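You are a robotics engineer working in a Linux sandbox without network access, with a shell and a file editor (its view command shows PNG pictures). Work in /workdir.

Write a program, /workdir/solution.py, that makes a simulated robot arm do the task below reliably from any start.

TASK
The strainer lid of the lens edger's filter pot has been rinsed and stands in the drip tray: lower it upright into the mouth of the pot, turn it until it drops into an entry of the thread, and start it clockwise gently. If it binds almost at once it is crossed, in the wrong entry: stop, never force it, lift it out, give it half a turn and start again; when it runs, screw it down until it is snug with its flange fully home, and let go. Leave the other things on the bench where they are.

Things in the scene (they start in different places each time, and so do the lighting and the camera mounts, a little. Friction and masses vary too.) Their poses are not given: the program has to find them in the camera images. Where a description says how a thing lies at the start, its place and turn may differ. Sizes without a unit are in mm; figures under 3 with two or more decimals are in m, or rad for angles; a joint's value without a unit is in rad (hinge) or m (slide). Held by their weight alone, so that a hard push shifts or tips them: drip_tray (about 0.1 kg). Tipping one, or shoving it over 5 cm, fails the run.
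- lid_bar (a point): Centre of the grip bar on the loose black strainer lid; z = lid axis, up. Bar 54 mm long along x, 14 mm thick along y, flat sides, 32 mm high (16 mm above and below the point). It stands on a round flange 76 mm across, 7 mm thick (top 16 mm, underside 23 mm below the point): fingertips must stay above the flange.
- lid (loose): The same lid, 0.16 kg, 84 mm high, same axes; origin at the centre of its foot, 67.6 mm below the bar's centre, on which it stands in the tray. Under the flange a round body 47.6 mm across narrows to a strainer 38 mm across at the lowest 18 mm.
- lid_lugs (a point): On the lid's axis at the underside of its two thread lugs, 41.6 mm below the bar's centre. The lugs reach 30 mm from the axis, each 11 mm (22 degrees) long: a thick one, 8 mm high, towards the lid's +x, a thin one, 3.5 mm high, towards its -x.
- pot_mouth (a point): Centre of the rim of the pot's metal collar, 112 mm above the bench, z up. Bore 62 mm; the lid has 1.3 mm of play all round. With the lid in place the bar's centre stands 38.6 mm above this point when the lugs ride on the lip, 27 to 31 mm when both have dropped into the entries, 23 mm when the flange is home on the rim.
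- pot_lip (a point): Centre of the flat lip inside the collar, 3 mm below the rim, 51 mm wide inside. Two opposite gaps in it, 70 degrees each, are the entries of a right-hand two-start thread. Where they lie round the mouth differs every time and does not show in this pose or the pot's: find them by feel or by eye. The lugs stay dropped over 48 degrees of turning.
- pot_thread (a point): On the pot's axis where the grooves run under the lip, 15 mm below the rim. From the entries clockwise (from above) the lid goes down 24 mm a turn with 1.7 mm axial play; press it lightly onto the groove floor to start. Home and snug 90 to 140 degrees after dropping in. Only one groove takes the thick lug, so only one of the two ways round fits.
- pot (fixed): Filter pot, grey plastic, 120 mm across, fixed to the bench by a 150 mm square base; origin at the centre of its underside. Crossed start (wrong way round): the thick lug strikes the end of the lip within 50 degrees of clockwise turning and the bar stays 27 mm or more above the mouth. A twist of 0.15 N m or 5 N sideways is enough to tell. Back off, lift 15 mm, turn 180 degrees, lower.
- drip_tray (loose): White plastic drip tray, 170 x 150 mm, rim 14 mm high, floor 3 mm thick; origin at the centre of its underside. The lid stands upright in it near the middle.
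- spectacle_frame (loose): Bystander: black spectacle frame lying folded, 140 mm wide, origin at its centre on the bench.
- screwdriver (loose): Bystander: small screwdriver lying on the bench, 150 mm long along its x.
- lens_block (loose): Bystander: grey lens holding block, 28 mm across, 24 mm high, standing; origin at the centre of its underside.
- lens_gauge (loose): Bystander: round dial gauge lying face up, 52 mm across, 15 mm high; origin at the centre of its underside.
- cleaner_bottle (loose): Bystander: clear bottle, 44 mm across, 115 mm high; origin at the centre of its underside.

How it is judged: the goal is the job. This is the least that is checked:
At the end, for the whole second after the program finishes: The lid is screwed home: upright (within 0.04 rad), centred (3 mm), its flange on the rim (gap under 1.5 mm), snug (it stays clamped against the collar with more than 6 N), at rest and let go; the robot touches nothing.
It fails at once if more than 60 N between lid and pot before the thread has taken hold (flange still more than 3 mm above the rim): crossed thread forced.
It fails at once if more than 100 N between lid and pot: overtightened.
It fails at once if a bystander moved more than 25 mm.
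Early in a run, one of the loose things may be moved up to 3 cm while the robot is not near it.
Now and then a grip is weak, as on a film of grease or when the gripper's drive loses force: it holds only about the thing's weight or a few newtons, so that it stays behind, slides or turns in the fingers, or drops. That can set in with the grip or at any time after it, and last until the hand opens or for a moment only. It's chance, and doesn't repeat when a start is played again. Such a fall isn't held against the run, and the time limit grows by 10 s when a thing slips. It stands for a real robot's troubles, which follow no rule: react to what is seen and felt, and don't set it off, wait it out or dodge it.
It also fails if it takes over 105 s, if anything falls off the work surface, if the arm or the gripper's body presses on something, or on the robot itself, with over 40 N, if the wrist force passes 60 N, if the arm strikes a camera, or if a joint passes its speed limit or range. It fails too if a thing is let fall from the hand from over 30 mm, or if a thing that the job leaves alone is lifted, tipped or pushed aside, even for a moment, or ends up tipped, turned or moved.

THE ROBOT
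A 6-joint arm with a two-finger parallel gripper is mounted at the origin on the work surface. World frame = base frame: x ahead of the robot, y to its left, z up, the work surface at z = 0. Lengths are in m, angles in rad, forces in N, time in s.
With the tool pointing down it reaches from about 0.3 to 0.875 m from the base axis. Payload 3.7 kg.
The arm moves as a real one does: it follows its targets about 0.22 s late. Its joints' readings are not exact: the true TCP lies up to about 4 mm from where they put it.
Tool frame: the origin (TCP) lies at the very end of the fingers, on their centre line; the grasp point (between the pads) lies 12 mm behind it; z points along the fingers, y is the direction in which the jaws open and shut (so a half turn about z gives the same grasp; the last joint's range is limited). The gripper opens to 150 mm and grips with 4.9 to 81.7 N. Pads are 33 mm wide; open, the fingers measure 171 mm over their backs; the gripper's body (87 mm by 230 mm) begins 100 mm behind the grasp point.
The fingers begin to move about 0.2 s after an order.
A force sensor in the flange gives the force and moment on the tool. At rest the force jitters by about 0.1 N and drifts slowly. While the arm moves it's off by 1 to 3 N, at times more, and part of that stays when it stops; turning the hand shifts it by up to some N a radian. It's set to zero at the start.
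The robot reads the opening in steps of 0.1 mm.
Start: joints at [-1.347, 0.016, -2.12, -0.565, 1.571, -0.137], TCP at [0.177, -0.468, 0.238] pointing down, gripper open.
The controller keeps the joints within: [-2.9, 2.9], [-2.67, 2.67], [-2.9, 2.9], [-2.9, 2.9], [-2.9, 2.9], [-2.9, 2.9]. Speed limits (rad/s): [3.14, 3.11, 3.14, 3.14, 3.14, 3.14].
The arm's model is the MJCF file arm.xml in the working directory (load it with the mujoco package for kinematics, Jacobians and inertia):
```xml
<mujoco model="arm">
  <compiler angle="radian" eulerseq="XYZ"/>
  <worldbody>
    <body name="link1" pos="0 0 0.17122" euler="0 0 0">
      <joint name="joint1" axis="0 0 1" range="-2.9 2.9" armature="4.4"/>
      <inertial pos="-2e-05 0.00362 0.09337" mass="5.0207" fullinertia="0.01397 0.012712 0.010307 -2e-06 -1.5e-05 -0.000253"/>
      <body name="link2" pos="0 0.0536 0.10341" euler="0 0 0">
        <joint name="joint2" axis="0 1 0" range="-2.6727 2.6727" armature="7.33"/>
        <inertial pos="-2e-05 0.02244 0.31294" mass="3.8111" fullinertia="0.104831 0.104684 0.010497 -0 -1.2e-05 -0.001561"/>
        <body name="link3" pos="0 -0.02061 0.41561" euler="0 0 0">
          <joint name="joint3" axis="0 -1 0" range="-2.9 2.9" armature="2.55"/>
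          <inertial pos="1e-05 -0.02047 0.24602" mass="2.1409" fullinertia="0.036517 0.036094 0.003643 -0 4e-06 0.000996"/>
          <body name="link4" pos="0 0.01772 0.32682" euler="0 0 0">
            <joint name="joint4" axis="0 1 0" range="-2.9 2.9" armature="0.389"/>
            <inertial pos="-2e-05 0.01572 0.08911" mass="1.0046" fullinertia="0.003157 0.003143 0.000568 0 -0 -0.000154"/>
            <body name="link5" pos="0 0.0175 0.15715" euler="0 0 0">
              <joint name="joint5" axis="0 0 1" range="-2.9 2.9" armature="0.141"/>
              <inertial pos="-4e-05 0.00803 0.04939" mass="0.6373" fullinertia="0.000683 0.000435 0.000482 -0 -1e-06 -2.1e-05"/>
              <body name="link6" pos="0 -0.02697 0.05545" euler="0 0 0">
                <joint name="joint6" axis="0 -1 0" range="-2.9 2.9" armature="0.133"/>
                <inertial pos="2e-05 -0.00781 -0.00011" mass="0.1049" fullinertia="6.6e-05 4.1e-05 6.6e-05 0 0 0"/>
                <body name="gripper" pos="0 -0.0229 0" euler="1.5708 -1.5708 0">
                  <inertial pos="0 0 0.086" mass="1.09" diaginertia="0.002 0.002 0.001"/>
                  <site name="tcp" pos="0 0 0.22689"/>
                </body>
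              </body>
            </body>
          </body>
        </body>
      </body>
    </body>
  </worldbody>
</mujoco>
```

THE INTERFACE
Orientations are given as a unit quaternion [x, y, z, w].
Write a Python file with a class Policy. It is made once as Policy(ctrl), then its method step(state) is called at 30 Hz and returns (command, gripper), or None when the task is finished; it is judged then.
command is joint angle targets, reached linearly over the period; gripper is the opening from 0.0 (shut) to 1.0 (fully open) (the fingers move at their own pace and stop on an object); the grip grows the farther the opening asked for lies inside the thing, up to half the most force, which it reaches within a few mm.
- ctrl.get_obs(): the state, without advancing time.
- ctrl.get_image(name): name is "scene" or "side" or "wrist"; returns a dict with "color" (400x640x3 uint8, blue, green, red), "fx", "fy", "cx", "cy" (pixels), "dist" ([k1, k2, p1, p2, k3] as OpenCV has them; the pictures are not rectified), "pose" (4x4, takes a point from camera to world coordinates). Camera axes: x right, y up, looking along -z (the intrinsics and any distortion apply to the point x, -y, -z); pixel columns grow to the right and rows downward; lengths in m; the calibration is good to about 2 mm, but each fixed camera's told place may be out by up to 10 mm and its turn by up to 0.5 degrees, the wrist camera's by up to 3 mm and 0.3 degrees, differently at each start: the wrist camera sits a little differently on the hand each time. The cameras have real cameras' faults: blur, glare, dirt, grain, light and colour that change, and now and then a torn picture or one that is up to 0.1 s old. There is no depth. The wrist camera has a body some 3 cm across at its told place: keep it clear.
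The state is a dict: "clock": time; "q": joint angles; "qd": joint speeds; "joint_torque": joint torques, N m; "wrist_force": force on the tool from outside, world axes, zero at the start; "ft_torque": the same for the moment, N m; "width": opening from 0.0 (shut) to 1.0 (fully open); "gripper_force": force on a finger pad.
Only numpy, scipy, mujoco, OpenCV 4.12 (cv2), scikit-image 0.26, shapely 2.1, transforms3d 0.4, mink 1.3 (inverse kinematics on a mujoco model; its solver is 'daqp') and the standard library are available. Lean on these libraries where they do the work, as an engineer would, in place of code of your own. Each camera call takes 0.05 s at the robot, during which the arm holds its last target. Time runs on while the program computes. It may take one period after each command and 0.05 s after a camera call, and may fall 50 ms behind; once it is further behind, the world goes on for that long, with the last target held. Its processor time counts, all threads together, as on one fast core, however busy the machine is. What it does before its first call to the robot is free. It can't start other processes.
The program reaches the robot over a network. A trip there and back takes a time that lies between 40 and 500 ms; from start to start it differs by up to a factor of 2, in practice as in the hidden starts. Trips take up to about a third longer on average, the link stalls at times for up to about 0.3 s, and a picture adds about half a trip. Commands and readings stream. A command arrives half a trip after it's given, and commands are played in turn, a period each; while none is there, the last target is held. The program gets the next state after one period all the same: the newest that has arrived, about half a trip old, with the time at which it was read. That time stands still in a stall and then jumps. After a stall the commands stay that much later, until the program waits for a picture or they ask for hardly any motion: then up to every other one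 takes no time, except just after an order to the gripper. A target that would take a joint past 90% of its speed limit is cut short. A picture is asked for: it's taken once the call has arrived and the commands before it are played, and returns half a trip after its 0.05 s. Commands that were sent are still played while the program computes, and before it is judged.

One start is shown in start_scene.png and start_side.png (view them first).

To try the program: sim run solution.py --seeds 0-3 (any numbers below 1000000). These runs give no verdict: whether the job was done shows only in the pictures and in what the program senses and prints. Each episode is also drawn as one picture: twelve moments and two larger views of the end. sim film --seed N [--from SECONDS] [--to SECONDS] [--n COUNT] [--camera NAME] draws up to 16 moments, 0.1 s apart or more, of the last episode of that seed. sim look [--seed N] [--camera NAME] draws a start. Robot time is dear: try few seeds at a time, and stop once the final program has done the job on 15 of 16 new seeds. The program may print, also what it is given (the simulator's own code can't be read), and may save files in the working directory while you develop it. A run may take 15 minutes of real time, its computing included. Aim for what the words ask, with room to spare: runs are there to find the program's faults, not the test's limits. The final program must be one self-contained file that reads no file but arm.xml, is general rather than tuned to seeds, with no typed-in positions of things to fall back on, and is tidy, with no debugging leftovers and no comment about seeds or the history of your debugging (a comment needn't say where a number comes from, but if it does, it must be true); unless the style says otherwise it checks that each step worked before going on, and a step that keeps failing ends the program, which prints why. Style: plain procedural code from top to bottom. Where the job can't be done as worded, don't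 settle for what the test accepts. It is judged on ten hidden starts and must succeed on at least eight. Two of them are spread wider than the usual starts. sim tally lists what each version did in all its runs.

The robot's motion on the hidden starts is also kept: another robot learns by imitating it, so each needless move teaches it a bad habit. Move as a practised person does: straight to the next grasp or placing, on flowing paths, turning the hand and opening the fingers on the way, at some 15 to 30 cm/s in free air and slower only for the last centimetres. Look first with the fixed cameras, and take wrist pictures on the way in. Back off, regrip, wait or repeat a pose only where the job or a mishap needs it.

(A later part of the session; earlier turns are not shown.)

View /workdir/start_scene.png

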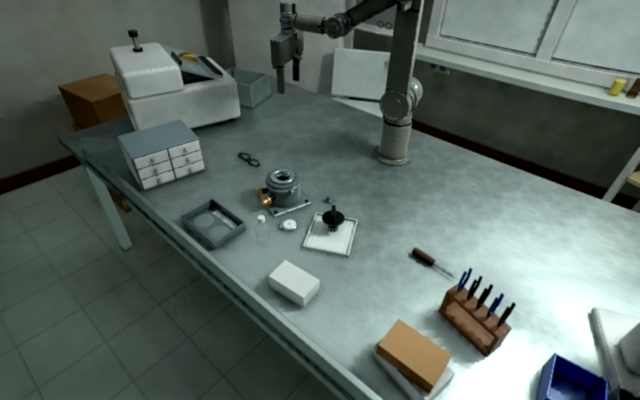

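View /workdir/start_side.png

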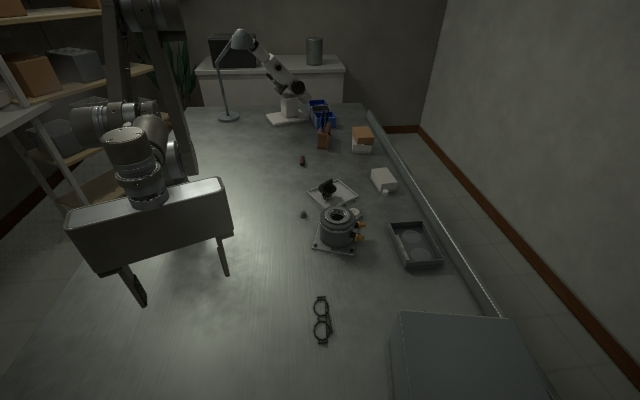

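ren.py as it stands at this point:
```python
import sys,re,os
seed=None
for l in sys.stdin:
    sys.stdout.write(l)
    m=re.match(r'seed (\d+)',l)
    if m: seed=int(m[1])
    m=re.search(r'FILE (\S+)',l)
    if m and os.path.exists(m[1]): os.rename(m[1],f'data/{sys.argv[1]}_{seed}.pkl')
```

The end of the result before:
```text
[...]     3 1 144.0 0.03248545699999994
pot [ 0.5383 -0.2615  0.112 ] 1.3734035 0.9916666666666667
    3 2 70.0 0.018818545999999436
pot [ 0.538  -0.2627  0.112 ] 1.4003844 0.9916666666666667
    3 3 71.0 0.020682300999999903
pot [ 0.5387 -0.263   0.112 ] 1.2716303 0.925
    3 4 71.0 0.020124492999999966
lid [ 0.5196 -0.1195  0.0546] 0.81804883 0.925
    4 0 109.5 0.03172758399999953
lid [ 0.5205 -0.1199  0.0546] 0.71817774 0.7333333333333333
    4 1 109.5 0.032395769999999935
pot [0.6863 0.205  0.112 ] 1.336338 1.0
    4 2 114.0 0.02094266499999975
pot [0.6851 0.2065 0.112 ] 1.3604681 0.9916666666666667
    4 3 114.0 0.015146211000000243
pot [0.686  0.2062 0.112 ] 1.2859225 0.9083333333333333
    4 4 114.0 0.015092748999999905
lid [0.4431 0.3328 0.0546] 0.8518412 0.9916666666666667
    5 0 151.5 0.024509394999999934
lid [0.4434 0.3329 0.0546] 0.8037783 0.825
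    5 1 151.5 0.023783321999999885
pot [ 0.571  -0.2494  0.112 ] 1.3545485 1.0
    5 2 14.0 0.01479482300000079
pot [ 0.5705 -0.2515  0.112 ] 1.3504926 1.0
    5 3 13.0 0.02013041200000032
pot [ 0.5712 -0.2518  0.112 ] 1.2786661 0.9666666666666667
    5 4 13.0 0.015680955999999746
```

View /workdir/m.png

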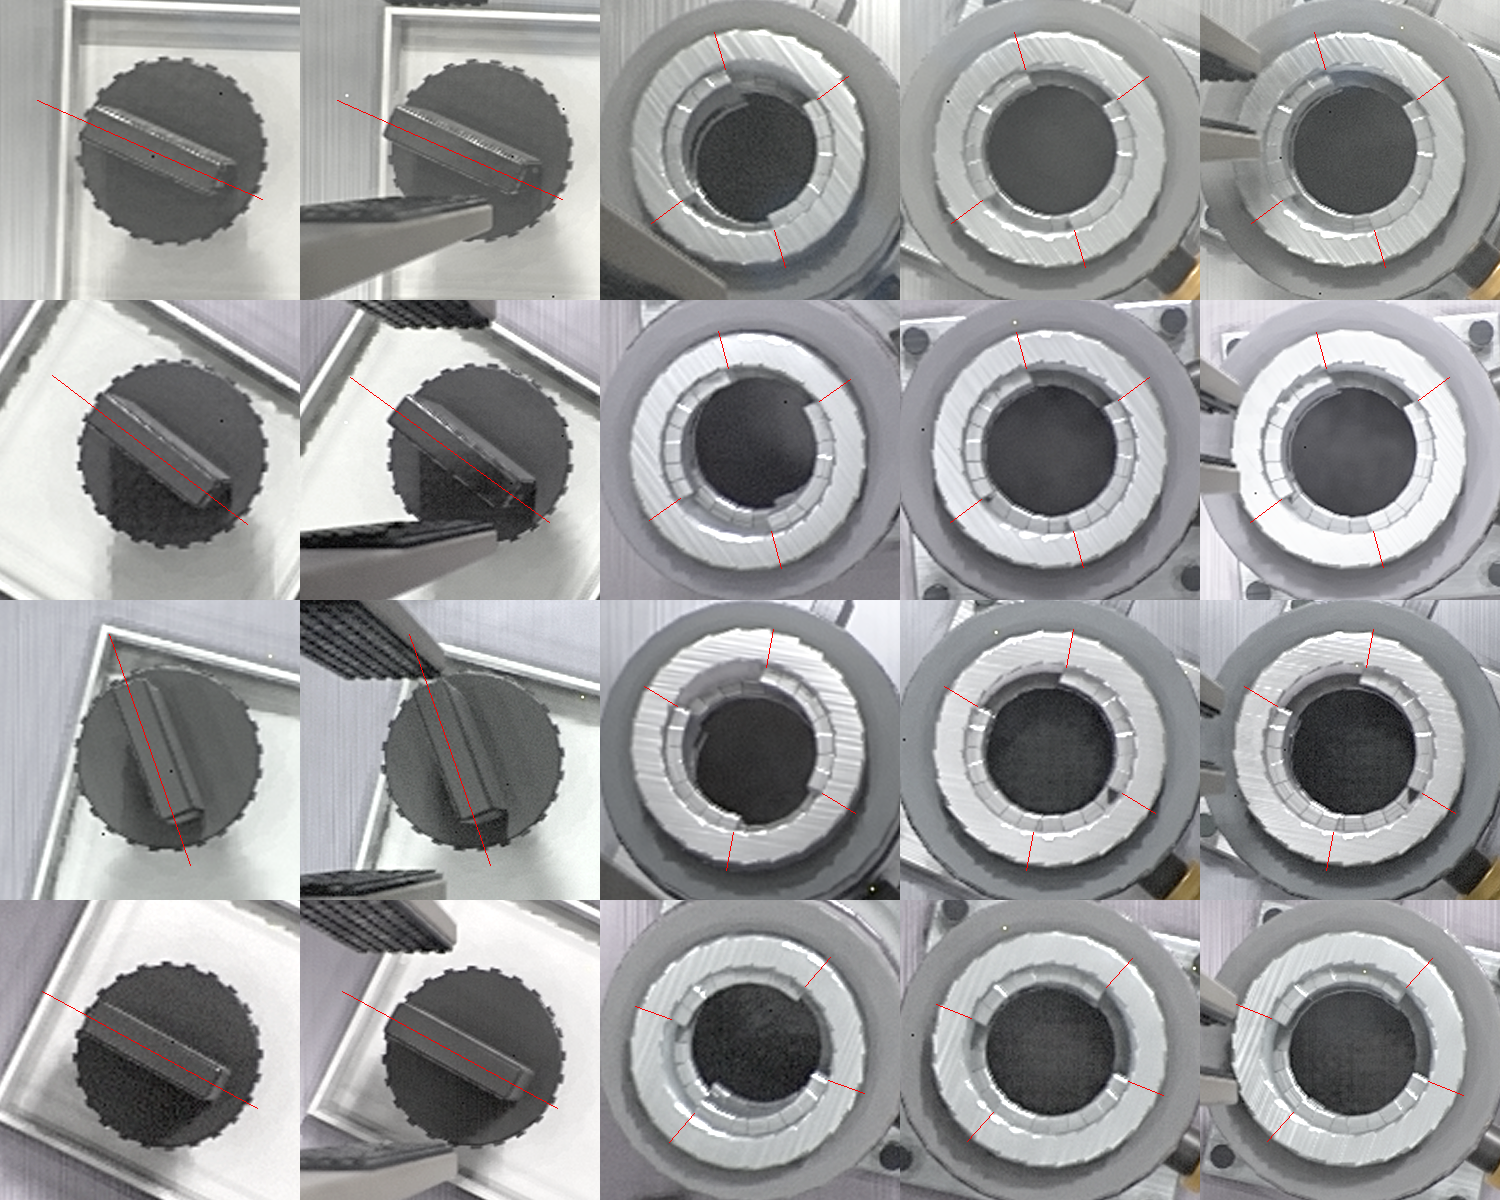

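```bash
cd /workdir; cat > part_b.py <<'E'

# ---------------------------------------------------------------- moving

def tool_frame(robot, q):
    robot.kinematics.update(q)
    return robot.kinematics.get_transform_frame_to_world("tcp", "site").as_matrix()


def actual_pose(robot):
    """The pose that the latest joint readings give."""
    q = robot.state["q"]
    tool = tool_frame(robot, q)
    yaw = nearest(np.arctan2(tool[1, 0], tool[0, 0]), q[0] - q[5], 2 * np.pi)
    return np.r_[tool[:3, 3] + robot.pivot * heading(yaw), yaw]


def command(robot):
    """Joint targets for robot.pose, and the gripper order."""
    forward = heading(robot.pose[3])
    rotation = np.column_stack([forward, heading(robot.pose[3] - np.pi / 2), [0, 0, -1]])
    robot.ik_task.set_target(mink.SE3.from_rotation_and_translation(
        mink.SO3.from_matrix(rotation), robot.pose[:3] - robot.pivot * forward))
    robot.kinematics.update(robot.q)
    for _ in range(2):
        velocity = mink.solve_ik(robot.kinematics, [robot.ik_task], 1.0, "daqp", damping=1e-8)
        robot.kinematics.integrate_inplace(velocity, 1.0)
    robot.q = robot.kinematics.q.copy()
    return robot.q, robot.opening / FULL_OPENING


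def yaw_for_wrist(place, wrist_angle):
    """The hand's yaw over this place when the last joint stands at wrist_angle."""
    base = np.arctan2(place[1], place[0]) - np.arcsin(ARM_SIDE_OFFSET / np.hypot(place[0], place[1]))
    return base - wrist_angle


def hold(robot, seconds):
    for _ in range(round(seconds / PERIOD)):
        yield command(robot)


def plan_path(start, legs, blend):
    """Poses, one a period, through legs of (pose, speed) with rounded corners.

    The legs run straight in cylinder coordinates, so long ones swing clear of the base.
    """
    poses = np.array([start] + [pose for pose, _ in legs])
    moves = np.diff(poses, axis=0)
    durations = np.maximum(np.linalg.norm(moves[:, :3], axis=1) / [speed for _, speed in legs],
                           abs(moves[:, 3]) / FREE_TURN_RATE)
    times = np.r_[0, np.cumsum(durations + 1e-6)]
    knots = [np.hypot(poses[:, 0], poses[:, 1]), np.arctan2(poses[:, 1], poses[:, 0]), poses[:, 2], poses[:, 3]]
    half = round(blend / PERIOD / 2)
    ticks = np.arange(-half + 1, np.ceil(times[-1] / PERIOD) + half + 1) * PERIOD
    window = np.hanning(2 * half + 3)[1:-1]
    radius, angle, z, yaw = [convolve1d(np.interp(ticks, times, k), window / window.sum(), mode="nearest")
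                             for k in knots]
    return np.column_stack([radius * np.cos(angle), radius * np.sin(angle), z, yaw])


def glide(robot, *legs, blend=0.6):
    for pose in plan_path(robot.pose, legs, blend):
        robot.pose = pose
        yield command(robot)

E
cat > part_pol.py <<'E'

class Policy:
    def __init__(self, ctrl):
        model = mujoco.MjModel.from_xml_path("arm.xml")
        self.robot = SimpleNamespace(
            ctrl=ctrl, state=None, kinematics=mink.Configuration(model),
            ik_task=mink.FrameTask("tcp", "site", position_cost=1.0, orientation_cost=1.0),
            q=None, pose=None, opening=FULL_OPENING,
            pivot=0.0,  # the held lid's axis, along the tool's x
            mount_correction=np.eye(4))
        self.steps = run(self.robot)

    def step(self, state):
        self.robot.state = state
        return next(self.steps, None)
E
cat > devtail.py <<'E'

import pickle, time, sys, traceback
np.set_printoptions(precision=4,suppress=True,linewidth=160)
_P=Policy
class _C:
    def __init__(s,c,o): s.c=c;s.o=o
    def get_obs(s): return s.c.get_obs()
    def get_image(s,n):
        im=s.c.get_image(n);s.o.pics.append((n,len(s.o.log),im));return im
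class Policy(_P):
    def __init__(s,c):
        s.log=[];s.pics=[];_P.__init__(s,_C(c,s));globals()['ROBOT']=s.robot
    def step(s,st):
        try: r=_P.step(s,st)
        except Exception: traceback.print_exc(file=sys.stdout);r=None
        g=s.steps;names=[]
        while g is not None and hasattr(g,'gi_code'): names.append(g.gi_code.co_name);g=g.gi_yieldfrom
        R=s.robot
        if R.pose is not None: s.log.append(dict(st,pose=R.pose.copy(),act=actual_pose(R),open=R.opening,ph='/'.join(names[1:]),felt=np.array(getattr(R,'felt',np.zeros(4))).copy()))
        if r is None or st['clock']>102:
            for n,i,im in s.pics: im.pop('grey',None)
            f=f'data/tmp_{time.time_ns()}.pkl';pickle.dump(dict(log=s.log,pics=s.pics),open(f,'wb'));print('FILE',f);return None
        return r
E
cat > part_x.py <<'E'
def run(robot):
    robot.q=robot.state['q'].copy();robot.pose=actual_pose(robot)
    pics=[take_picture(robot,c) for c in('scene','side')]
    w=take_picture(robot,'wrist');sh,ql=fit_fingers(w,tool_frame(robot,robot.q));print('mount',sh,ql)
    robot.mount_correction[:3,3]=-w['pose'][:3,:3].T@sh
    lid,_=find_on_bench(pics,lid_score,.0546);pot,_=find_on_bench(pics,pot_score,RIM_Z,lid)
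    yaw=nearest(rough_bar_yaw(pics,lid),yaw_for_wrist(lid,-.5));robot.opening=.075
    yield from glide(robot,(np.r_[lid[:2],.16,yaw],FREE_SPEED));yield from hold(robot,.2)
    lid,y=measure_lid(take_picture(robot,'wrist'),lid);print('dyaw',(nearest(y,yaw)-yaw)/DEG);yaw=nearest(y,yaw);robot.opening=.036
    yield from glide(robot,(np.r_[lid[:2],.11,yaw],.2),(np.r_[lid[:2],lid[2]+TIP_CLEARANCE,yaw],.12),blend=.4)
    for o in np.linspace(.018,.006,75):
        robot.opening=o;yield command(robot)
    d=np.arctan2(*(pot-lid)[1::-1]);view=pot-.11*heading(d);vy=np.clip(yaw_for_wrist(pot,-65*DEG),d-75*DEG,d+75*DEG)
    yield from glide(robot,(np.r_[lid[:2],.17,yaw],.2),(np.r_[(lid+.3*(view-lid))[:2],.195,yaw+.3*(vy-yaw)],.28),(np.r_[view[:2],.195,vy],.28));yield from hold(robot,.2)
    pic=take_picture(robot,'wrist');pot,e=measure_pot(pic,pot)
    tool=tool_frame(robot,robot.q);c,ql=fit_flange(pic,robot.pose[:3]-[0,0,TIP_CLEARANCE],vy+np.arange(-100,101,2)*DEG,10);print('held',tool[:3,:3].T@(c-tool[:3,3]),ql)
    yaw=nearest(e-10*DEG,yaw_for_wrist(pot,-70*DEG));print('entry',e/DEG,yaw/DEG)
    yield from glide(robot,(np.r_[pot[:2],.19,yaw],.2),(np.r_[pot[:2],.16,yaw],.06),blend=.4);yield from hold(robot,.6)
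    F0=robot.state['wrist_force'];T0=robot.state['ft_torque']
    while robot.pose[2]>.12 and robot.state['wrist_force'][2]-F0[2]<5:
        robot.pose[2]-=(.012 if robot.pose[2]>.142 else .004)*PERIOD;yield command(robot)
    yield from hold(robot,.6)
    y0=yaw
    while robot.pose[3]>y0-130*DEG and abs(robot.state['ft_torque'][2]-T0[2])<(.15 if robot.pose[3]>y0-30*DEG else .5):
        f=robot.state['wrist_force']-F0;w=(6 if robot.pose[3]>y0-25*DEG or robot.pose[3]<y0-85*DEG else 20)*DEG
        robot.pose[3]-=w*PERIOD;robot.pose[2]+=(-w*.024/2/np.pi+.00005*(f[2]-4))*PERIOD;robot.pose[:2]+=.0001*f[:2]*PERIOD;yield command(robot)
    yield from hold(robot,1)
    take_picture(robot,'wrist')
E
cat > show.py <<'E'
import pickle,sys,numpy as np
D=pickle.load(open(f'data/{sys.argv[1]}.pkl','rb'));t0,t1,k=float(sys.argv[2]),float(sys.argv[3]),int(sys.argv[4])
L=[l for l in D['log'] if t0<=l['clock']<=t1]
o=L[0]['pose']
for l in L[::k]:
    p,a=l['pose'],l['act'];f=l['wrist_force'];t=l['ft_torque'];e=l['felt']
    s='%5.2f %-14s c %5.1f %5.1f %5.1f %6.1f a %5.1f %5.1f %5.1f %6.1f '%(l['clock'],l['ph'].split('/')[-1][:14],*(p[:2]-o[:2])*1e3,p[2]*1e3,np.degrees(p[3]),*(a[:2]-o[:2])*1e3,a[2]*1e3,np.degrees(a[3]))
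    s+='F %5.1f %5.1f %5.1f T %5.2f %5.2f %5.2f'%(*f,*t) if len(sys.argv)>5 else 'felt %5.1f %5.1f %5.1f %5.2f'%tuple(e)
    print(s,'g %4.1f %5.2f %4.1f'%(l['open']*1e3,l['width']*150,l['gripper_force']))
E
cat part_a.py part_b.py part_x.py part_pol.py devtail.py > probe2.py; sim run probe2.py --seeds 2-4 | python ren.py p2
```

```text
seed 2: ran (22.63 s, 0.07 s of it while the program computed)
  peaks (forces smoothed over 0.04 s; joint_speed as a share of its limit): {'wrist_N': 19.2, 'joint_speed': 0.46}
  printed:
    mount [-0.0018  0.001  -0.0021] 1.0
    lid [ 0.5744 -0.1826  0.0546] 0.79862463 0.925
    dyaw -3.99999999999998
    pot [0.5915 0.1547 0.112 ] 1.3460506 0.925
    held [-0.004   0.002   0.0025] 0.5643564356435643
    entry 73.0 63.0
    FILE data/tmp_1799215513946863686.pkl
seed 3: ran (37.65 s, 0.07 s of it while the program computed)
  peaks (forces smoothed over 0.04 s; joint_speed as a share of its limit): {'wrist_N': 2.35, 'joint_speed': 0.65}
  printed:
    mount [-0.0008 -0.001   0.0007] 0.9722222222222222
    lid [0.4852 0.1824 0.0546] 0.7757102 0.85
    dyaw 2.5000000000000226
    pot [ 0.5378 -0.2604  0.112 ] 1.3352158 1.0
    held [ 0.004  -0.0036  0.003 ] 0.1485148514851485
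    entry 71.0 60.99999999999999
    FILE data/tmp_1799215521938318262.pkl
seed 4: ran (23.22 s, 0.05 s of it while the program computed)
  peaks (forces smoothed over 0.04 s; joint_speed as a share of its limit): {'wrist_N': 13.33, 'joint_speed': 0.51}
  printed:
    mount [-0.0008 -0.0015 -0.0019] 0.9166666666666666
    lid [ 0.5181 -0.1182  0.0546] 0.82083523 0.8
    dyaw 1.0000000000000013
    pot [0.6832 0.2073 0.112 ] 1.2346535 0.775
    held [-0.0022 -0.0006  0.0068] 0.6633663366336634
    entry 114.0 104.0
    FILE data/tmp_1799215512648176194.pkl
seed 2 drawn, picture: /workdir/pics/film_29_2.png
seed 3 drawn, picture: /workdir/pics/film_29_3.png
seed 4 drawn, picture: /workdir/pics/film_29_4.png
3 run
```

```bash
cd /workdir; python show.py p2_2 4 30 5 r; python show.py p2_3 5 16 8 r; python -c "
import pickle,cv2,numpy as np
cv2.imwrite('m.png',np.vstack([np.hstack([p[2]['color'] for p in pickle.load(open(f'data/p2_{s}.pkl','rb'))['pics'][3:]]) for s in (2,3,4)]))"
```

View /workdir/m.png

```text
 4.02 glide          c   0.0   0.0 111.5  -23.5 a   7.5  10.0 157.4  -20.3 F   0.3   0.7  -0.0 T  0.02 -0.01 -0.01 g 36.0 57.23  0.0
 4.17 glide          c  -0.9  -1.5  89.3  -24.0 a   4.9   6.3 140.4  -21.6 F  -1.7   1.0   1.0 T  0.01  0.01  0.00 g 36.0 37.41  0.0
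 4.33 glide          c  -0.9  -1.5  70.6  -24.0 a   1.4   1.9 116.9  -23.0 F   1.5   0.3  -0.6 T -0.02  0.00  0.00 g 36.0 36.11  0.0
 4.51 glide          c  -0.9  -1.5  62.1  -24.0 a  -0.4  -0.5  92.7  -23.8 F  -1.6   1.2   1.2 T  0.00 -0.01 -0.03 g 36.0 35.99  0.0
 4.65                c  -0.9  -1.5  61.6  -24.0 a  -0.8  -0.8  76.9  -23.9 F   0.4  -0.4   0.3 T -0.01  0.01  0.00 g 17.8 35.99  0.0
 4.73                c  -0.9  -1.5  61.6  -24.0 a  -1.1  -0.8  69.6  -23.9 F   1.3   0.9   0.6 T -0.01  0.00 -0.02 g 17.0 35.99  0.0
 4.98                c  -0.9  -1.5  61.6  -24.0 a  -0.7  -1.4  62.8  -24.0 F   0.3   0.4  -0.5 T -0.01  0.01  0.01 g 16.2 35.28  0.0
 5.17                c  -0.9  -1.5  61.6  -24.0 a  -0.6  -1.6  62.3  -24.0 F   0.3   1.0   0.1 T  0.01 -0.01 -0.00 g 15.4 18.53  0.0
 5.33                c  -0.9  -1.5  61.6  -24.0 a  -0.8  -1.6  62.0  -24.0 F   0.1   0.7   0.1 T -0.01  0.02 -0.00 g 14.6 17.11  0.0
 5.50                c  -0.9  -1.5  61.6  -24.0 a  -0.9  -1.5  61.7  -24.0 F  -0.4   0.7   0.4 T -0.01  0.01 -0.01 g 13.8 16.28  0.0
 5.67                c  -0.9  -1.5  61.6  -24.0 a  -0.9  -1.5  61.7  -24.0 F  -0.4   0.8   0.7 T -0.00  0.00 -0.01 g 13.0 15.46  0.0
 5.81                c  -0.9  -1.5  61.6  -24.0 a  -0.9  -1.5  61.6  -24.0 F  -0.3   0.8   0.9 T -0.00 -0.01 -0.01 g 12.2 14.75  0.0
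 5.99                c  -0.9  -1.5  61.6  -24.0 a  -0.9  -1.5  61.6  -24.0 F  -0.2   0.4   0.4 T -0.06 -0.03 -0.02 g 11.4 13.92  9.3
 6.17                c  -0.9  -1.5  61.6  -24.0 a  -0.9  -1.5  61.6  -24.0 F  -0.2   0.5   0.6 T -0.09 -0.01 -0.02 g 10.5 13.81 40.8
 6.34                c  -0.9  -1.5  61.6  -24.0 a  -0.9  -1.5  61.6  -24.0 F  -0.3   0.4   0.7 T -0.08 -0.00 -0.02 g  9.7 13.81 40.8
 6.51                c  -0.9  -1.5  61.6  -24.0 a  -0.9  -1.5  61.6  -24.0 F  -0.4   0.6   0.8 T -0.09 -0.01 -0.01 g  8.9 13.81 40.8
 6.67                c  -0.9  -1.5  61.6  -24.0 a  -0.9  -1.5  61.6  -24.0 F  -0.2   0.6   0.5 T -0.08 -0.01 -0.03 g  8.1 13.81 40.8
 6.83                c  -0.9  -1.5  61.6  -24.0 a  -0.9  -1.5  61.6  -24.0 F  -0.4   0.6   0.8 T -0.08 -0.01 -0.01 g  7.3 13.81 40.8
 7.01                c  -0.9  -1.5  61.6  -24.0 a  -0.9  -1.5  61.6  -24.0 F  -0.1   0.6   0.7 T -0.08 -0.01 -0.02 g  6.5 13.81 40.8
 7.18 glide          c  -0.9  -1.5  61.7  -24.0 a  -0.9  -1.5  61.6  -24.0 F  -0.5   0.5   0.9 T -0.09  0.00 -0.00 g  6.0 13.81 40.8
 7.34 glide          c  -0.9  -1.5  66.1  -24.0 a  -0.9  -1.5  61.6  -24.0 F  -0.7   0.5   0.4 T -0.08 -0.01  0.01 g  6.0 13.81 40.8
 7.51 glide          c  -0.9  -1.5  84.4  -24.0 a  -0.9  -1.5  61.6  -24.0 F  -0.2   0.5   0.5 T -0.08 -0.00  0.01 g  6.0 13.81 40.8
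 7.67 glide          c  -0.9  -1.5 114.9  -24.0 a  -1.1  -1.4  61.6  -24.0 F   0.6   0.2  -0.7 T -0.02 -0.11 -0.03 g  6.0 13.81 40.8
 7.85 glide          c  -0.5   1.7 146.9  -22.7 a  -2.6  -0.8  68.0  -24.0 F  -0.9   0.2  -3.4 T  0.00  0.01  0.01 g  6.0 13.81 40.8
 8.01 glide          c   1.6  20.6 172.5  -14.9 a  -1.6  -1.2  88.5  -24.0 F   0.6   0.7  -1.6 T -0.00  0.00  0.01 g  6.0 13.81 40.8
 8.16 glide          c   5.3  58.0 187.9    0.5 a  -1.0  -1.5 115.1  -23.9 F   0.3   0.2  -1.9 T -0.00 -0.02 -0.01 g  6.0 13.81 40.8
 8.32 glide          c  10.3 101.8 194.1   18.6 a  -0.0   2.8 146.0  -21.6 F  -0.0   0.0  -1.9 T -0.08  0.01 -0.00 g  6.0 13.81 40.8
 8.49 glide          c  15.0 146.2 195.0   37.0 a   2.4  22.6 171.1  -13.3 F   1.0  -2.1  -2.9 T -0.07  0.02 -0.01 g  6.0 13.81 40.8
 8.67 glide          c  16.8 190.1 195.0   54.9 a   6.4  60.1 187.1    2.0 F   0.6   1.4  -1.8 T -0.03  0.01  0.00 g  6.0 13.81 40.8
 8.83 glide          c  16.1 223.3 195.0   68.5 a  11.2 102.6 193.5   19.4 F  -1.6  -0.1  -1.0 T -0.02 -0.00 -0.01 g  6.0 13.81 40.8
 9.01 glide          c  15.3 236.1 195.0   73.7 a  15.3 149.0 195.0   38.4 F  -2.9   1.8  -1.7 T  0.02 -0.02 -0.01 g  6.0 13.81 40.8
 9.16 glide          c  15.2 237.3 195.0   74.2 a  16.7 186.9 195.7   53.8 F  -0.8   0.4  -3.2 T  0.08 -0.01 -0.00 g  6.0 13.81 40.8
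 9.34 hold           c  15.2 237.3 195.0   74.2 a  16.2 220.3 196.4   67.2 F  -0.7   3.2  -1.0 T  0.12  0.01  0.03 g  6.0 13.81 40.8
 9.62 glide          c  15.4 239.3 194.9   74.0 a  15.4 235.2 196.2   73.4 F  -2.0   1.6  -1.9 T  0.01 -0.01  0.01 g  6.0 13.81 40.8
 9.88 glide          c  16.8 257.9 193.9   71.8 a  15.2 236.7 195.2   74.1 F  -1.8   1.6  -2.4 T -0.01 -0.01 -0.00 g  6.0 13.81 40.8
10.06 glide          c  17.7 290.2 192.3   68.1 a  15.5 239.8 195.0   73.8 F  -1.8   0.6  -1.3 T -0.06 -0.00 -0.00 g  6.0 13.81 40.8
10.22 glide          c  17.0 321.3 190.0   64.6 a  16.7 254.8 194.2   72.0 F  -1.8  -0.3  -1.7 T -0.08 -0.01  0.01 g  6.0 13.81 40.8
10.39 glide          c  16.2 335.0 183.4   63.1 a  17.8 282.8 192.8   68.9 F  -2.6   1.4  -1.3 T  0.00 -0.02 -0.00 g  6.0 13.81 40.8
10.56 glide          c  16.1 335.8 173.6   63.0 a  17.0 312.6 190.1   65.7 F  -1.7   2.0  -2.2 T  0.10 -0.01  0.02 g  6.0 13.81 40.8
10.71 glide          c  16.1 335.8 164.3   63.0 a  16.4 329.2 185.4   64.0 F  -0.3   3.1  -2.0 T  0.12  0.02  0.00 g  6.0 13.81 40.8
10.88 glide          c  16.1 335.8 160.2   63.0 a  16.5 334.4 177.1   63.2 F  -2.3   1.6  -2.1 T  0.03  0.00 -0.00 g  6.0 13.81 40.8
11.06 hold           c  16.1 335.8 160.0   63.0 a  16.0 335.1 166.5   63.0 F  -1.5   1.7  -2.0 T  0.01  0.01  0.02 g  6.0 13.81 40.8
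11.22 hold           c  16.1 335.8 160.0   63.0 a  16.0 335.4 161.5   63.0 F  -1.5   1.2  -1.4 T  0.01 -0.02 -0.01 g  6.0 13.81 40.8
11.39 hold           c  16.1 335.8 160.0   63.0 a  16.2 335.6 160.6   63.0 F  -2.1   1.2  -1.3 T -0.01 -0.02 -0.00 g  6.0 13.81 40.8
11.54 hold           c  16.1 335.8 160.0   63.0 a  16.3 335.8 160.4   63.0 F  -1.8   1.1  -1.3 T -0.00 -0.02  0.01 g  6.0 13.81 40.8
11.72                c  16.1 335.8 158.4   63.0 a  16.2 335.8 160.2   63.0 F  -1.5   1.2  -1.4 T -0.00  0.00  0.01 g  6.0 13.81 40.8
11.89                c  16.1 335.8 156.4   63.0 a  16.2 335.8 160.0   63.0 F  -1.5   1.1  -1.5 T  0.01 -0.01  0.00 g  6.0 13.81 40.8
12.04                c  16.1 335.8 154.4   63.0 a  16.2 335.8 158.8   63.0 F  -1.1   0.9  -1.6 T -0.01 -0.01  0.02 g  6.0 13.81 40.8
12.21                c  16.1 335.8 152.4   63.0 a  16.1 335.8 157.0   63.0 F  -1.0   1.2  -2.3 T  0.01 -0.02  0.01 g  6.0 13.81 40.8
12.37                c  16.1 335.8 150.4   63.0 a  16.1 335.8 155.1   63.0 F  -1.3   1.8  -1.7 T  0.00 -0.01  0.02 g  6.0 13.81 40.8
12.56                c  16.1 335.8 148.4   63.0 a  16.1 335.8 152.9   63.0 F  -1.5   1.4  -1.8 T  0.01 -0.02  0.02 g  6.0 13.81 40.8
12.72                c  16.1 335.8 146.4   63.0 a  16.1 335.8 151.0   63.0 F  -1.5   1.1  -1.3 T -0.01 -0.01  0.01 g  6.0 13.81 40.8
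12.89                c  16.1 335.8 144.4   63.0 a  16.1 335.8 148.9   63.0 F  -2.1   2.1  -1.6 T  0.01 -0.00 -0.01 g  6.0 13.81 40.8
13.05                c  16.1 335.8 142.4   63.0 a  16.1 335.8 147.0   63.0 F  -1.0   2.0  -2.0 T  0.02 -0.00  0.01 g  6.0 13.81 40.8
13.22                c  16.1 335.8 141.5   63.0 a  16.1 335.8 144.9   63.0 F  -2.0   1.5  -1.8 T  0.01 -0.00  0.00 g  6.0 13.81 40.8
13.39                c  16.1 335.8 140.8   63.0 a  16.1 335.8 142.9   63.0 F  -1.5   1.3  -1.7 T  0.01 -0.01 -0.00 g  6.0 13.81 40.8
13.56                c  16.1 335.8 140.1   63.0 a  16.1 335.8 141.7   63.0 F  -2.1   1.4  -1.7 T -0.01 -0.02 -0.01 g  6.0 13.81 40.8
13.70                c  16.1 335.8 139.5   63.0 a  16.1 335.8 141.2   63.0 F  -1.3   1.4  -2.1 T  0.01  0.00  0.01 g  6.0 13.81 40.8
13.89                c  16.1 335.8 138.8   63.0 a  16.1 335.8 140.3   63.0 F  -1.1   1.4  -2.1 T  0.01 -0.00 -0.00 g  6.0 13.81 40.8
14.04                c  16.1 335.8 138.1   63.0 a  16.1 335.8 139.7   63.0 F  -1.3   1.9  -2.5 T  0.02  0.01  0.02 g  6.0 13.81 40.8
14.22                c  16.1 335.8 137.5   63.0 a  16.1 335.8 139.0   63.0 F  -1.1   1.7  -2.1 T -0.00  0.00  0.01 g  6.0 13.81 40.8
14.38                c  16.1 335.8 136.8   63.0 a  16.1 335.8 138.3   63.0 F  -1.2   1.8  -1.9 T  0.01 -0.00  0.02 g  6.0 13.81 40.8
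14.56                c  16.1 335.8 136.1   63.0 a  16.1 335.8 137.6   63.0 F  -1.1   1.8  -2.1 T  0.00 -0.00  0.01 g  6.0 13.81 40.8
14.72                c  16.1 335.8 135.5   63.0 a  16.1 335.8 137.0   63.0 F  -0.5   1.9  -2.2 T -0.00  0.02  0.01 g  6.0 13.81 40.8
14.89                c  16.1 335.8 134.8   63.0 a  16.1 335.8 136.3   63.0 F  -1.5   2.1  -2.0 T  0.00  0.01  0.01 g  6.0 13.81 40.8
15.06                c  16.1 335.8 134.1   63.0 a  16.1 335.8 135.6   63.0 F  -1.8   2.2  -1.8 T  0.00 -0.02  0.03 g  6.0 13.81 40.8
15.22                c  16.1 335.8 133.5   63.0 a  16.1 335.8 135.0   63.0 F  -2.0   1.9  -1.8 T  0.00  0.01  0.00 g  6.0 13.81 40.8
15.38                c  16.1 335.8 132.8   63.0 a  16.1 335.8 134.3   63.0 F  -1.5   2.4  -1.7 T  0.01 -0.00  0.01 g  6.0 13.81 40.8
15.56                c  16.1 335.8 132.1   63.0 a  16.1 335.8 133.6   63.0 F  -2.1   2.1  -1.1 T -0.01 -0.03  0.00 g  6.0 13.81 40.8
15.72                c  16.1 335.8 131.5   63.0 a  16.1 335.8 133.0   63.0 F  -1.5   1.6  -1.3 T  0.01 -0.01  0.01 g  6.0 13.81 40.8
15.88                c  16.1 335.8 130.8   63.0 a  16.1 335.8 132.4   63.0 F  -2.2   2.4  -1.5 T -0.01  0.00  0.02 g  6.0 13.81 40.8
16.06                c  16.1 335.8 130.1   63.0 a  16.1 335.8 131.6   63.0 F  -2.0   2.3  -0.7 T -0.01 -0.02  0.01 g  6.0 13.81 40.8
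16.23                c  16.1 335.8 129.5   63.0 a  16.4 335.8 131.4   63.0 F  -3.0   1.7   2.9 T -0.04  0.39 -0.04 g  6.0 13.81 40.8
16.39 hold           c  16.1 335.8 129.3   63.0 a  16.8 335.9 131.3   63.0 F  -6.4   1.1   9.0 T -0.29  1.46 -0.06 g  6.0 13.81 40.9
16.54 hold           c  16.1 335.8 129.3   63.0 a  16.9 335.9 131.3   63.0 F -10.2   0.4  14.2 T -0.54  2.54 -0.08 g  6.0 13.81 40.9
16.73 hold           c  16.1 335.8 129.3   63.0 a  16.9 335.9 131.3   63.0 F -11.7   0.3  15.7 T -0.61  2.93 -0.10 g  6.0 13.81 40.9
16.79                c  16.1 335.8 129.3   62.8 a  16.9 335.9 131.3   63.0 F -11.6   0.2  15.9 T -0.62  2.96 -0.10 g  6.0 13.81 40.9
17.03                c  15.9 335.8 129.4   61.8 a  16.9 335.9 131.3   63.0 F -11.8   0.0  15.6 T -0.62  3.00 -0.10 g  6.0 13.81 40.9
17.19                c  15.7 335.7 129.4   60.8 a  16.9 335.9 131.3   63.0 F -11.7   0.2  15.8 T -0.62  2.93 -0.04 g  6.0 13.81 40.9
17.39                c  15.6 335.7 129.5   59.8 a  16.9 336.0 131.3   62.2 F  -9.1   1.2  12.8 T -0.42  2.18  0.09 g  6.0 13.81 40.9
17.56                c  15.5 335.7 129.5   58.8 a  16.9 336.0 131.2   61.3 F  -7.0   1.5  11.2 T -0.31  1.68  0.08 g  6.0 13.81 40.9
17.70                c  15.4 335.7 129.5   57.8 a  16.8 336.0 131.2   60.5 F  -5.8   1.3   9.8 T -0.27  1.39  0.06 g  6.0 13.81 40.9
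17.88                c  15.4 335.7 129.5   56.8 a  16.8 336.0 131.1   59.4 F  -5.0   1.6   8.8 T -0.23  1.02  0.05 g  6.0 13.81 40.8
18.05                c  15.3 335.7 129.5   55.8 a  16.7 335.9 131.0   58.4 F  -3.2   1.4   8.2 T -0.25  0.70  0.03 g  6.0 13.81 40.8
18.21                c  15.3 335.7 129.4   54.8 a  16.7 335.9 131.0   57.4 F  -2.3   1.7   7.4 T -0.23  0.42  0.04 g  6.0 13.81 40.8
18.39                c  15.3 335.7 129.4   53.8 a  16.6 335.9 131.0   56.3 F  -1.7   2.1   5.6 T -0.22  0.13  0.04 g  6.0 13.81 40.8
18.56                c  15.3 335.7 129.4   52.8 a  16.5 335.9 130.9   55.3 F  -1.0   2.1   5.1 T -0.18 -0.07  0.03 g  6.0 13.81 40.8
18.72                c  15.3 335.7 129.3   51.8 a  16.5 335.9 130.8   54.4 F  -0.8   1.5   5.0 T -0.19 -0.05  0.03 g  6.0 13.81 40.8
18.88                c  15.4 335.7 129.3   50.8 a  16.4 335.9 130.7   53.4 F  -0.7   1.8   5.7 T -0.25 -0.02  0.03 g  6.0 13.81 40.8
18.97                c  15.4 335.7 129.2   49.8 a  16.4 335.9 130.7   52.9 F  -1.0   2.4   5.7 T -0.27 -0.01  0.05 g  6.0 13.81 40.8
19.22                c  15.4 335.8 129.2   48.8 a  16.4 335.9 130.6   51.4 F  -1.4   1.4   5.5 T -0.30  0.10  0.03 g  6.0 13.81 40.8
19.38                c  15.4 335.7 129.2   47.8 a  16.4 335.8 130.6   50.7 F  -0.7   1.1   5.2 T -0.30  0.16  0.04 g  6.0 13.81 40.8
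19.56                c  15.4 335.7 129.1   46.8 a  16.4 335.8 130.5   49.8 F  -1.7   1.4   5.2 T -0.33  0.17  0.03 g  6.0 13.81 40.8
19.73                c  15.4 335.7 129.1   45.8 a  16.4 335.8 130.4   48.9 F  -1.3   0.1   5.4 T -0.38  0.09  0.04 g  6.0 13.81 40.8
19.89                c  15.4 335.7 129.0   44.8 a  16.5 335.6 130.4   47.9 F  -0.2   0.1   4.4 T -0.61 -0.28  0.09 g  6.0 13.81 40.9
20.06 hold           c  15.4 335.7 129.0   44.0 a  16.6 335.4 130.4   46.9 F   0.9  -1.0   4.5 T -0.88 -0.53  0.18 g  6.0 13.81 40.9
20.23 hold           c  15.4 335.7 129.0   44.0 a  16.6 335.2 130.4   45.9 F   1.1  -1.2   4.1 T -1.09 -0.57  0.40 g  6.0 13.81 40.9
20.38 hold           c  15.4 335.7 129.0   44.0 a  16.7 335.1 130.3   45.0 F   1.0  -2.4   4.6 T -1.23 -0.57  0.73 g  6.0 13.92 40.9
20.54 hold           c  15.4 335.7 129.0   44.0 a  16.7 335.0 130.3   44.4 F   1.7  -2.8   4.7 T -1.30 -0.54  0.93 g  6.0 13.92 41.0
20.73 hold           c  15.4 335.7 129.0   44.0 a  16.7 335.0 130.3   44.2 F   1.5  -2.5   4.8 T -1.31 -0.54  0.98 g  6.0 13.92 41.0
20.89 hold           c  15.4 335.7 129.0   44.0 a  16.7 335.0 130.3   44.2 F   1.1  -2.6   5.0 T -1.30 -0.53  0.99 g  6.0 13.92 41.0
21.02                c  15.4 335.7 129.0   44.0 a  16.7 335.0 130.3   44.2 F   1.3  -2.4   4.9 T -1.31 -0.52  0.99 g  6.0 13.92 41.0
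 5.00 glide          c   0.0   0.0  80.6  -37.5 a   5.3   2.6 136.5  -38.8 F  -0.4  -0.6  -0.9 T -0.01  0.02 -0.01 g 36.0 36.82  0.0
 5.27 glide          c   0.0   0.0  62.0  -37.5 a   0.0   1.0  97.0  -37.6 F  -0.1  -0.3  -1.8 T  0.01  0.02 -0.01 g 36.0 35.99  0.0
 5.53                c   0.0   0.0  61.6  -37.5 a  -1.2   0.6  68.4  -37.4 F  -0.6   0.5  -1.3 T  0.01  0.01 -0.00 g 17.4 35.99  0.0
 5.81                c   0.0   0.0  61.6  -37.5 a   0.1   0.3  62.6  -37.5 F   0.0  -0.3  -0.1 T  0.01  0.01 -0.01 g 16.1 32.21  0.0
 6.04                c   0.0   0.0  61.6  -37.5 a   0.2   0.1  62.1  -37.5 F  -0.5   0.0  -0.5 T  0.01 -0.00  0.01 g 14.8 17.11  0.0
 6.35                c   0.0   0.0  61.6  -37.5 a   0.1   0.0  61.7  -37.5 F  -0.2   0.7  -0.5 T  0.01  0.00 -0.00 g 13.5 15.46  0.0
 6.60                c   0.0   0.0  61.6  -37.5 a   0.0   0.0  61.6  -37.5 F  -0.3   1.0   0.3 T  0.07 -0.02  0.00 g 12.2 14.16  0.2
 6.88                c   0.0   0.0  61.6  -37.5 a   0.0  -0.0  61.6  -37.5 F  -1.5  -0.1   2.3 T -0.24  0.33 -0.01 g 10.9 13.81 40.8
 7.14                c   0.0   0.0  61.6  -37.5 a   0.0  -0.0  61.6  -37.5 F  -1.0   0.2   0.6 T -0.13  0.12 -0.01 g  9.6 14.04  5.4
 7.40                c   0.0   0.0  61.6  -37.5 a   0.0  -0.0  61.6  -37.5 F  -0.6  -0.1   0.5 T -0.13  0.11 -0.01 g  8.3 14.04  5.4
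 7.66                c   0.0   0.0  61.6  -37.5 a   0.0  -0.0  61.6  -37.5 F  -0.6  -0.1   0.7 T -0.12  0.12 -0.01 g  7.0 14.04  5.4
 7.94 glide          c   0.0   0.0  61.7  -37.5 a   0.0  -0.0  61.6  -37.5 F  -0.9  -0.3   0.8 T -0.14  0.12 -0.00 g  6.0 14.04  5.4
 8.20 glide          c   0.0   0.0  75.1  -37.5 a   0.0  -0.0  61.6  -37.5 F  -0.5   0.1   0.7 T -0.15  0.11 -0.00 g  6.0 14.04  5.4
 8.47 glide          c   0.0  -0.1 121.5  -37.5 a  -1.4  -0.3  62.9  -37.5 F  -0.8   0.2  -1.7 T  0.07 -0.02 -0.01 g  6.0 13.92  5.4
 8.75 glide          c   3.6 -16.9 166.6  -36.0 a  -0.7  -0.2  92.3  -37.5 F  -0.9   0.2  -2.0 T  0.02  0.01 -0.01 g  6.0  8.26  0.0
 9.01 glide          c  13.4 -78.3 188.3  -30.5 a   1.5  -3.6 139.7  -37.1 F   0.3  -0.1  -1.0 T  0.05  0.02 -0.01 g  6.0  6.02  0.0
 9.27 glide          c  28.5 -148.7 194.8  -24.0 a   8.0 -37.1 174.9  -33.9 F  -1.8   0.9  -1.1 T  0.06  0.04  0.00 g  6.0  6.02  0.0
 9.55 glide          c  42.1 -221.9 195.0  -17.4 a  20.1 -106.3 191.8  -27.8 F  -1.2  -0.8  -0.2 T  0.01  0.02 -0.00 g  6.0  6.02  0.0
 9.82 glide          c  45.3 -295.7 195.0  -11.1 a  35.5 -177.3 196.3  -21.3 F  -0.3   0.4  -0.4 T  0.02  0.01  0.01 g  6.0  6.02  0.0
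10.07 glide          c  43.0 -333.3 195.0   -7.9 a  44.4 -247.0 196.4  -15.2 F  -0.6   1.6  -1.5 T  0.00  0.01 -0.00 g  6.0  6.02  0.0
10.34 hold           c  42.8 -335.3 195.0   -7.7 a  44.6 -312.2 196.3   -9.8 F  -1.9  -1.4  -1.1 T -0.07  0.02 -0.01 g  6.0  6.02  0.0
10.84 glide          c  43.5 -338.6 194.8   -5.5 a  42.9 -334.5 195.2   -7.7 F  -1.1   0.1  -1.2 T  0.01  0.03 -0.00 g  6.0  6.02  0.0
11.08 glide          c  48.9 -374.3 193.1   17.9 a  43.0 -336.0 195.0   -6.9 F  -0.7   1.1  -1.6 T  0.02  0.03  0.00 g  6.0  6.02  0.0
11.38 glide          c  52.3 -420.2 190.9   47.0 a  46.5 -355.7 194.1    6.1 F  -1.4   0.7  -0.3 T  0.07  0.04 -0.01 g  6.0  6.02  0.0
11.65 glide          c  52.6 -442.6 181.4   60.9 a  50.9 -393.1 192.4   30.3 F  -0.4  -1.2  -1.5 T  0.03  0.01 -0.00 g  6.0  6.02  0.0
11.90 glide          c  52.6 -442.8 165.8   61.0 a  52.3 -429.9 188.3   52.8 F  -1.0  -1.1  -0.4 T -0.04  0.04  0.02 g  6.0  6.02  0.0
12.18 glide          c  52.6 -442.8 160.0   61.0 a  52.9 -442.1 175.8   60.2 F  -1.3  -1.3   0.6 T -0.00  0.04 -0.01 g  6.0  6.02  0.0
12.45 hold           c  52.6 -442.8 160.0   61.0 a  52.4 -442.4 162.4   61.0 F  -2.0  -1.2  -1.0 T  0.00  0.02  0.01 g  6.0  6.02  0.0
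12.68 hold           c  52.6 -442.8 160.0   61.0 a  52.7 -442.8 160.6   61.0 F  -2.0  -0.9  -1.4 T  0.02  0.04 -0.00 g  6.0  6.02  0.0
12.96                c  52.6 -442.8 158.0   61.0 a  52.6 -442.8 160.2   61.0 F  -2.1  -0.8  -1.0 T  0.01  0.05  0.01 g  6.0  6.02  0.0
13.25                c  52.6 -442.8 154.8   61.0 a  52.6 -442.8 159.2   61.0 F  -2.2  -1.3  -0.9 T  0.01  0.04  0.02 g  6.0  6.02  0.0
13.49                c  52.6 -442.8 151.6   61.0 a  52.5 -442.8 156.5   61.0 F  -1.5  -0.8  -0.7 T  0.00  0.03 -0.00 g  6.0  6.02  0.0
13.77                c  52.6 -442.8 148.4   61.0 a  52.6 -442.8 153.3   61.0 F  -3.0  -1.6  -0.1 T  0.02  0.05  0.00 g  6.0  6.02  0.0
14.02                c  52.6 -442.8 145.2   61.0 a  52.6 -442.8 150.3   61.0 F  -1.8  -0.7  -0.2 T  0.01  0.03 -0.00 g  6.0  6.02  0.0
14.30                c  52.6 -442.8 142.0   61.0 a  52.6 -442.8 146.9   61.0 F  -1.9  -1.0  -0.9 T -0.00  0.05  0.02 g  6.0  6.02  0.0
14.57                c  52.6 -442.8 140.9   61.0 a  52.6 -442.8 143.6   61.0 F  -2.9  -1.1  -0.7 T  0.00  0.05  0.02 g  6.0  6.02  0.0
14.84                c  52.6 -442.8 139.9   61.0 a  52.6 -442.8 141.6   61.0 F  -3.0  -1.4  -1.3 T  0.01  0.05  0.02 g  6.0  6.02  0.0
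14.93                c  52.6 -442.8 138.8   61.0 a  52.6 -442.8 141.2   61.0 F  -2.7  -1.2  -0.7 T  0.00  0.03  0.02 g  6.0  6.02  0.0
15.37                c  52.6 -442.8 137.7   61.0 a  52.6 -442.8 139.8   61.0 F  -2.1  -1.5  -0.1 T  0.02  0.03  0.03 g  6.0  6.02  0.0
15.65                c  52.6 -442.8 136.7   61.0 a  52.6 -442.8 138.8   61.0 F  -1.4  -1.0  -0.2 T  0.01  0.03  0.00 g  6.0  6.02  0.0
15.89                c  52.6 -442.8 135.6   61.0 a  52.6 -442.8 137.9   61.0 F  -1.2  -1.7  -0.2 T  0.00  0.03  0.00 g  6.0  6.02  0.0
```

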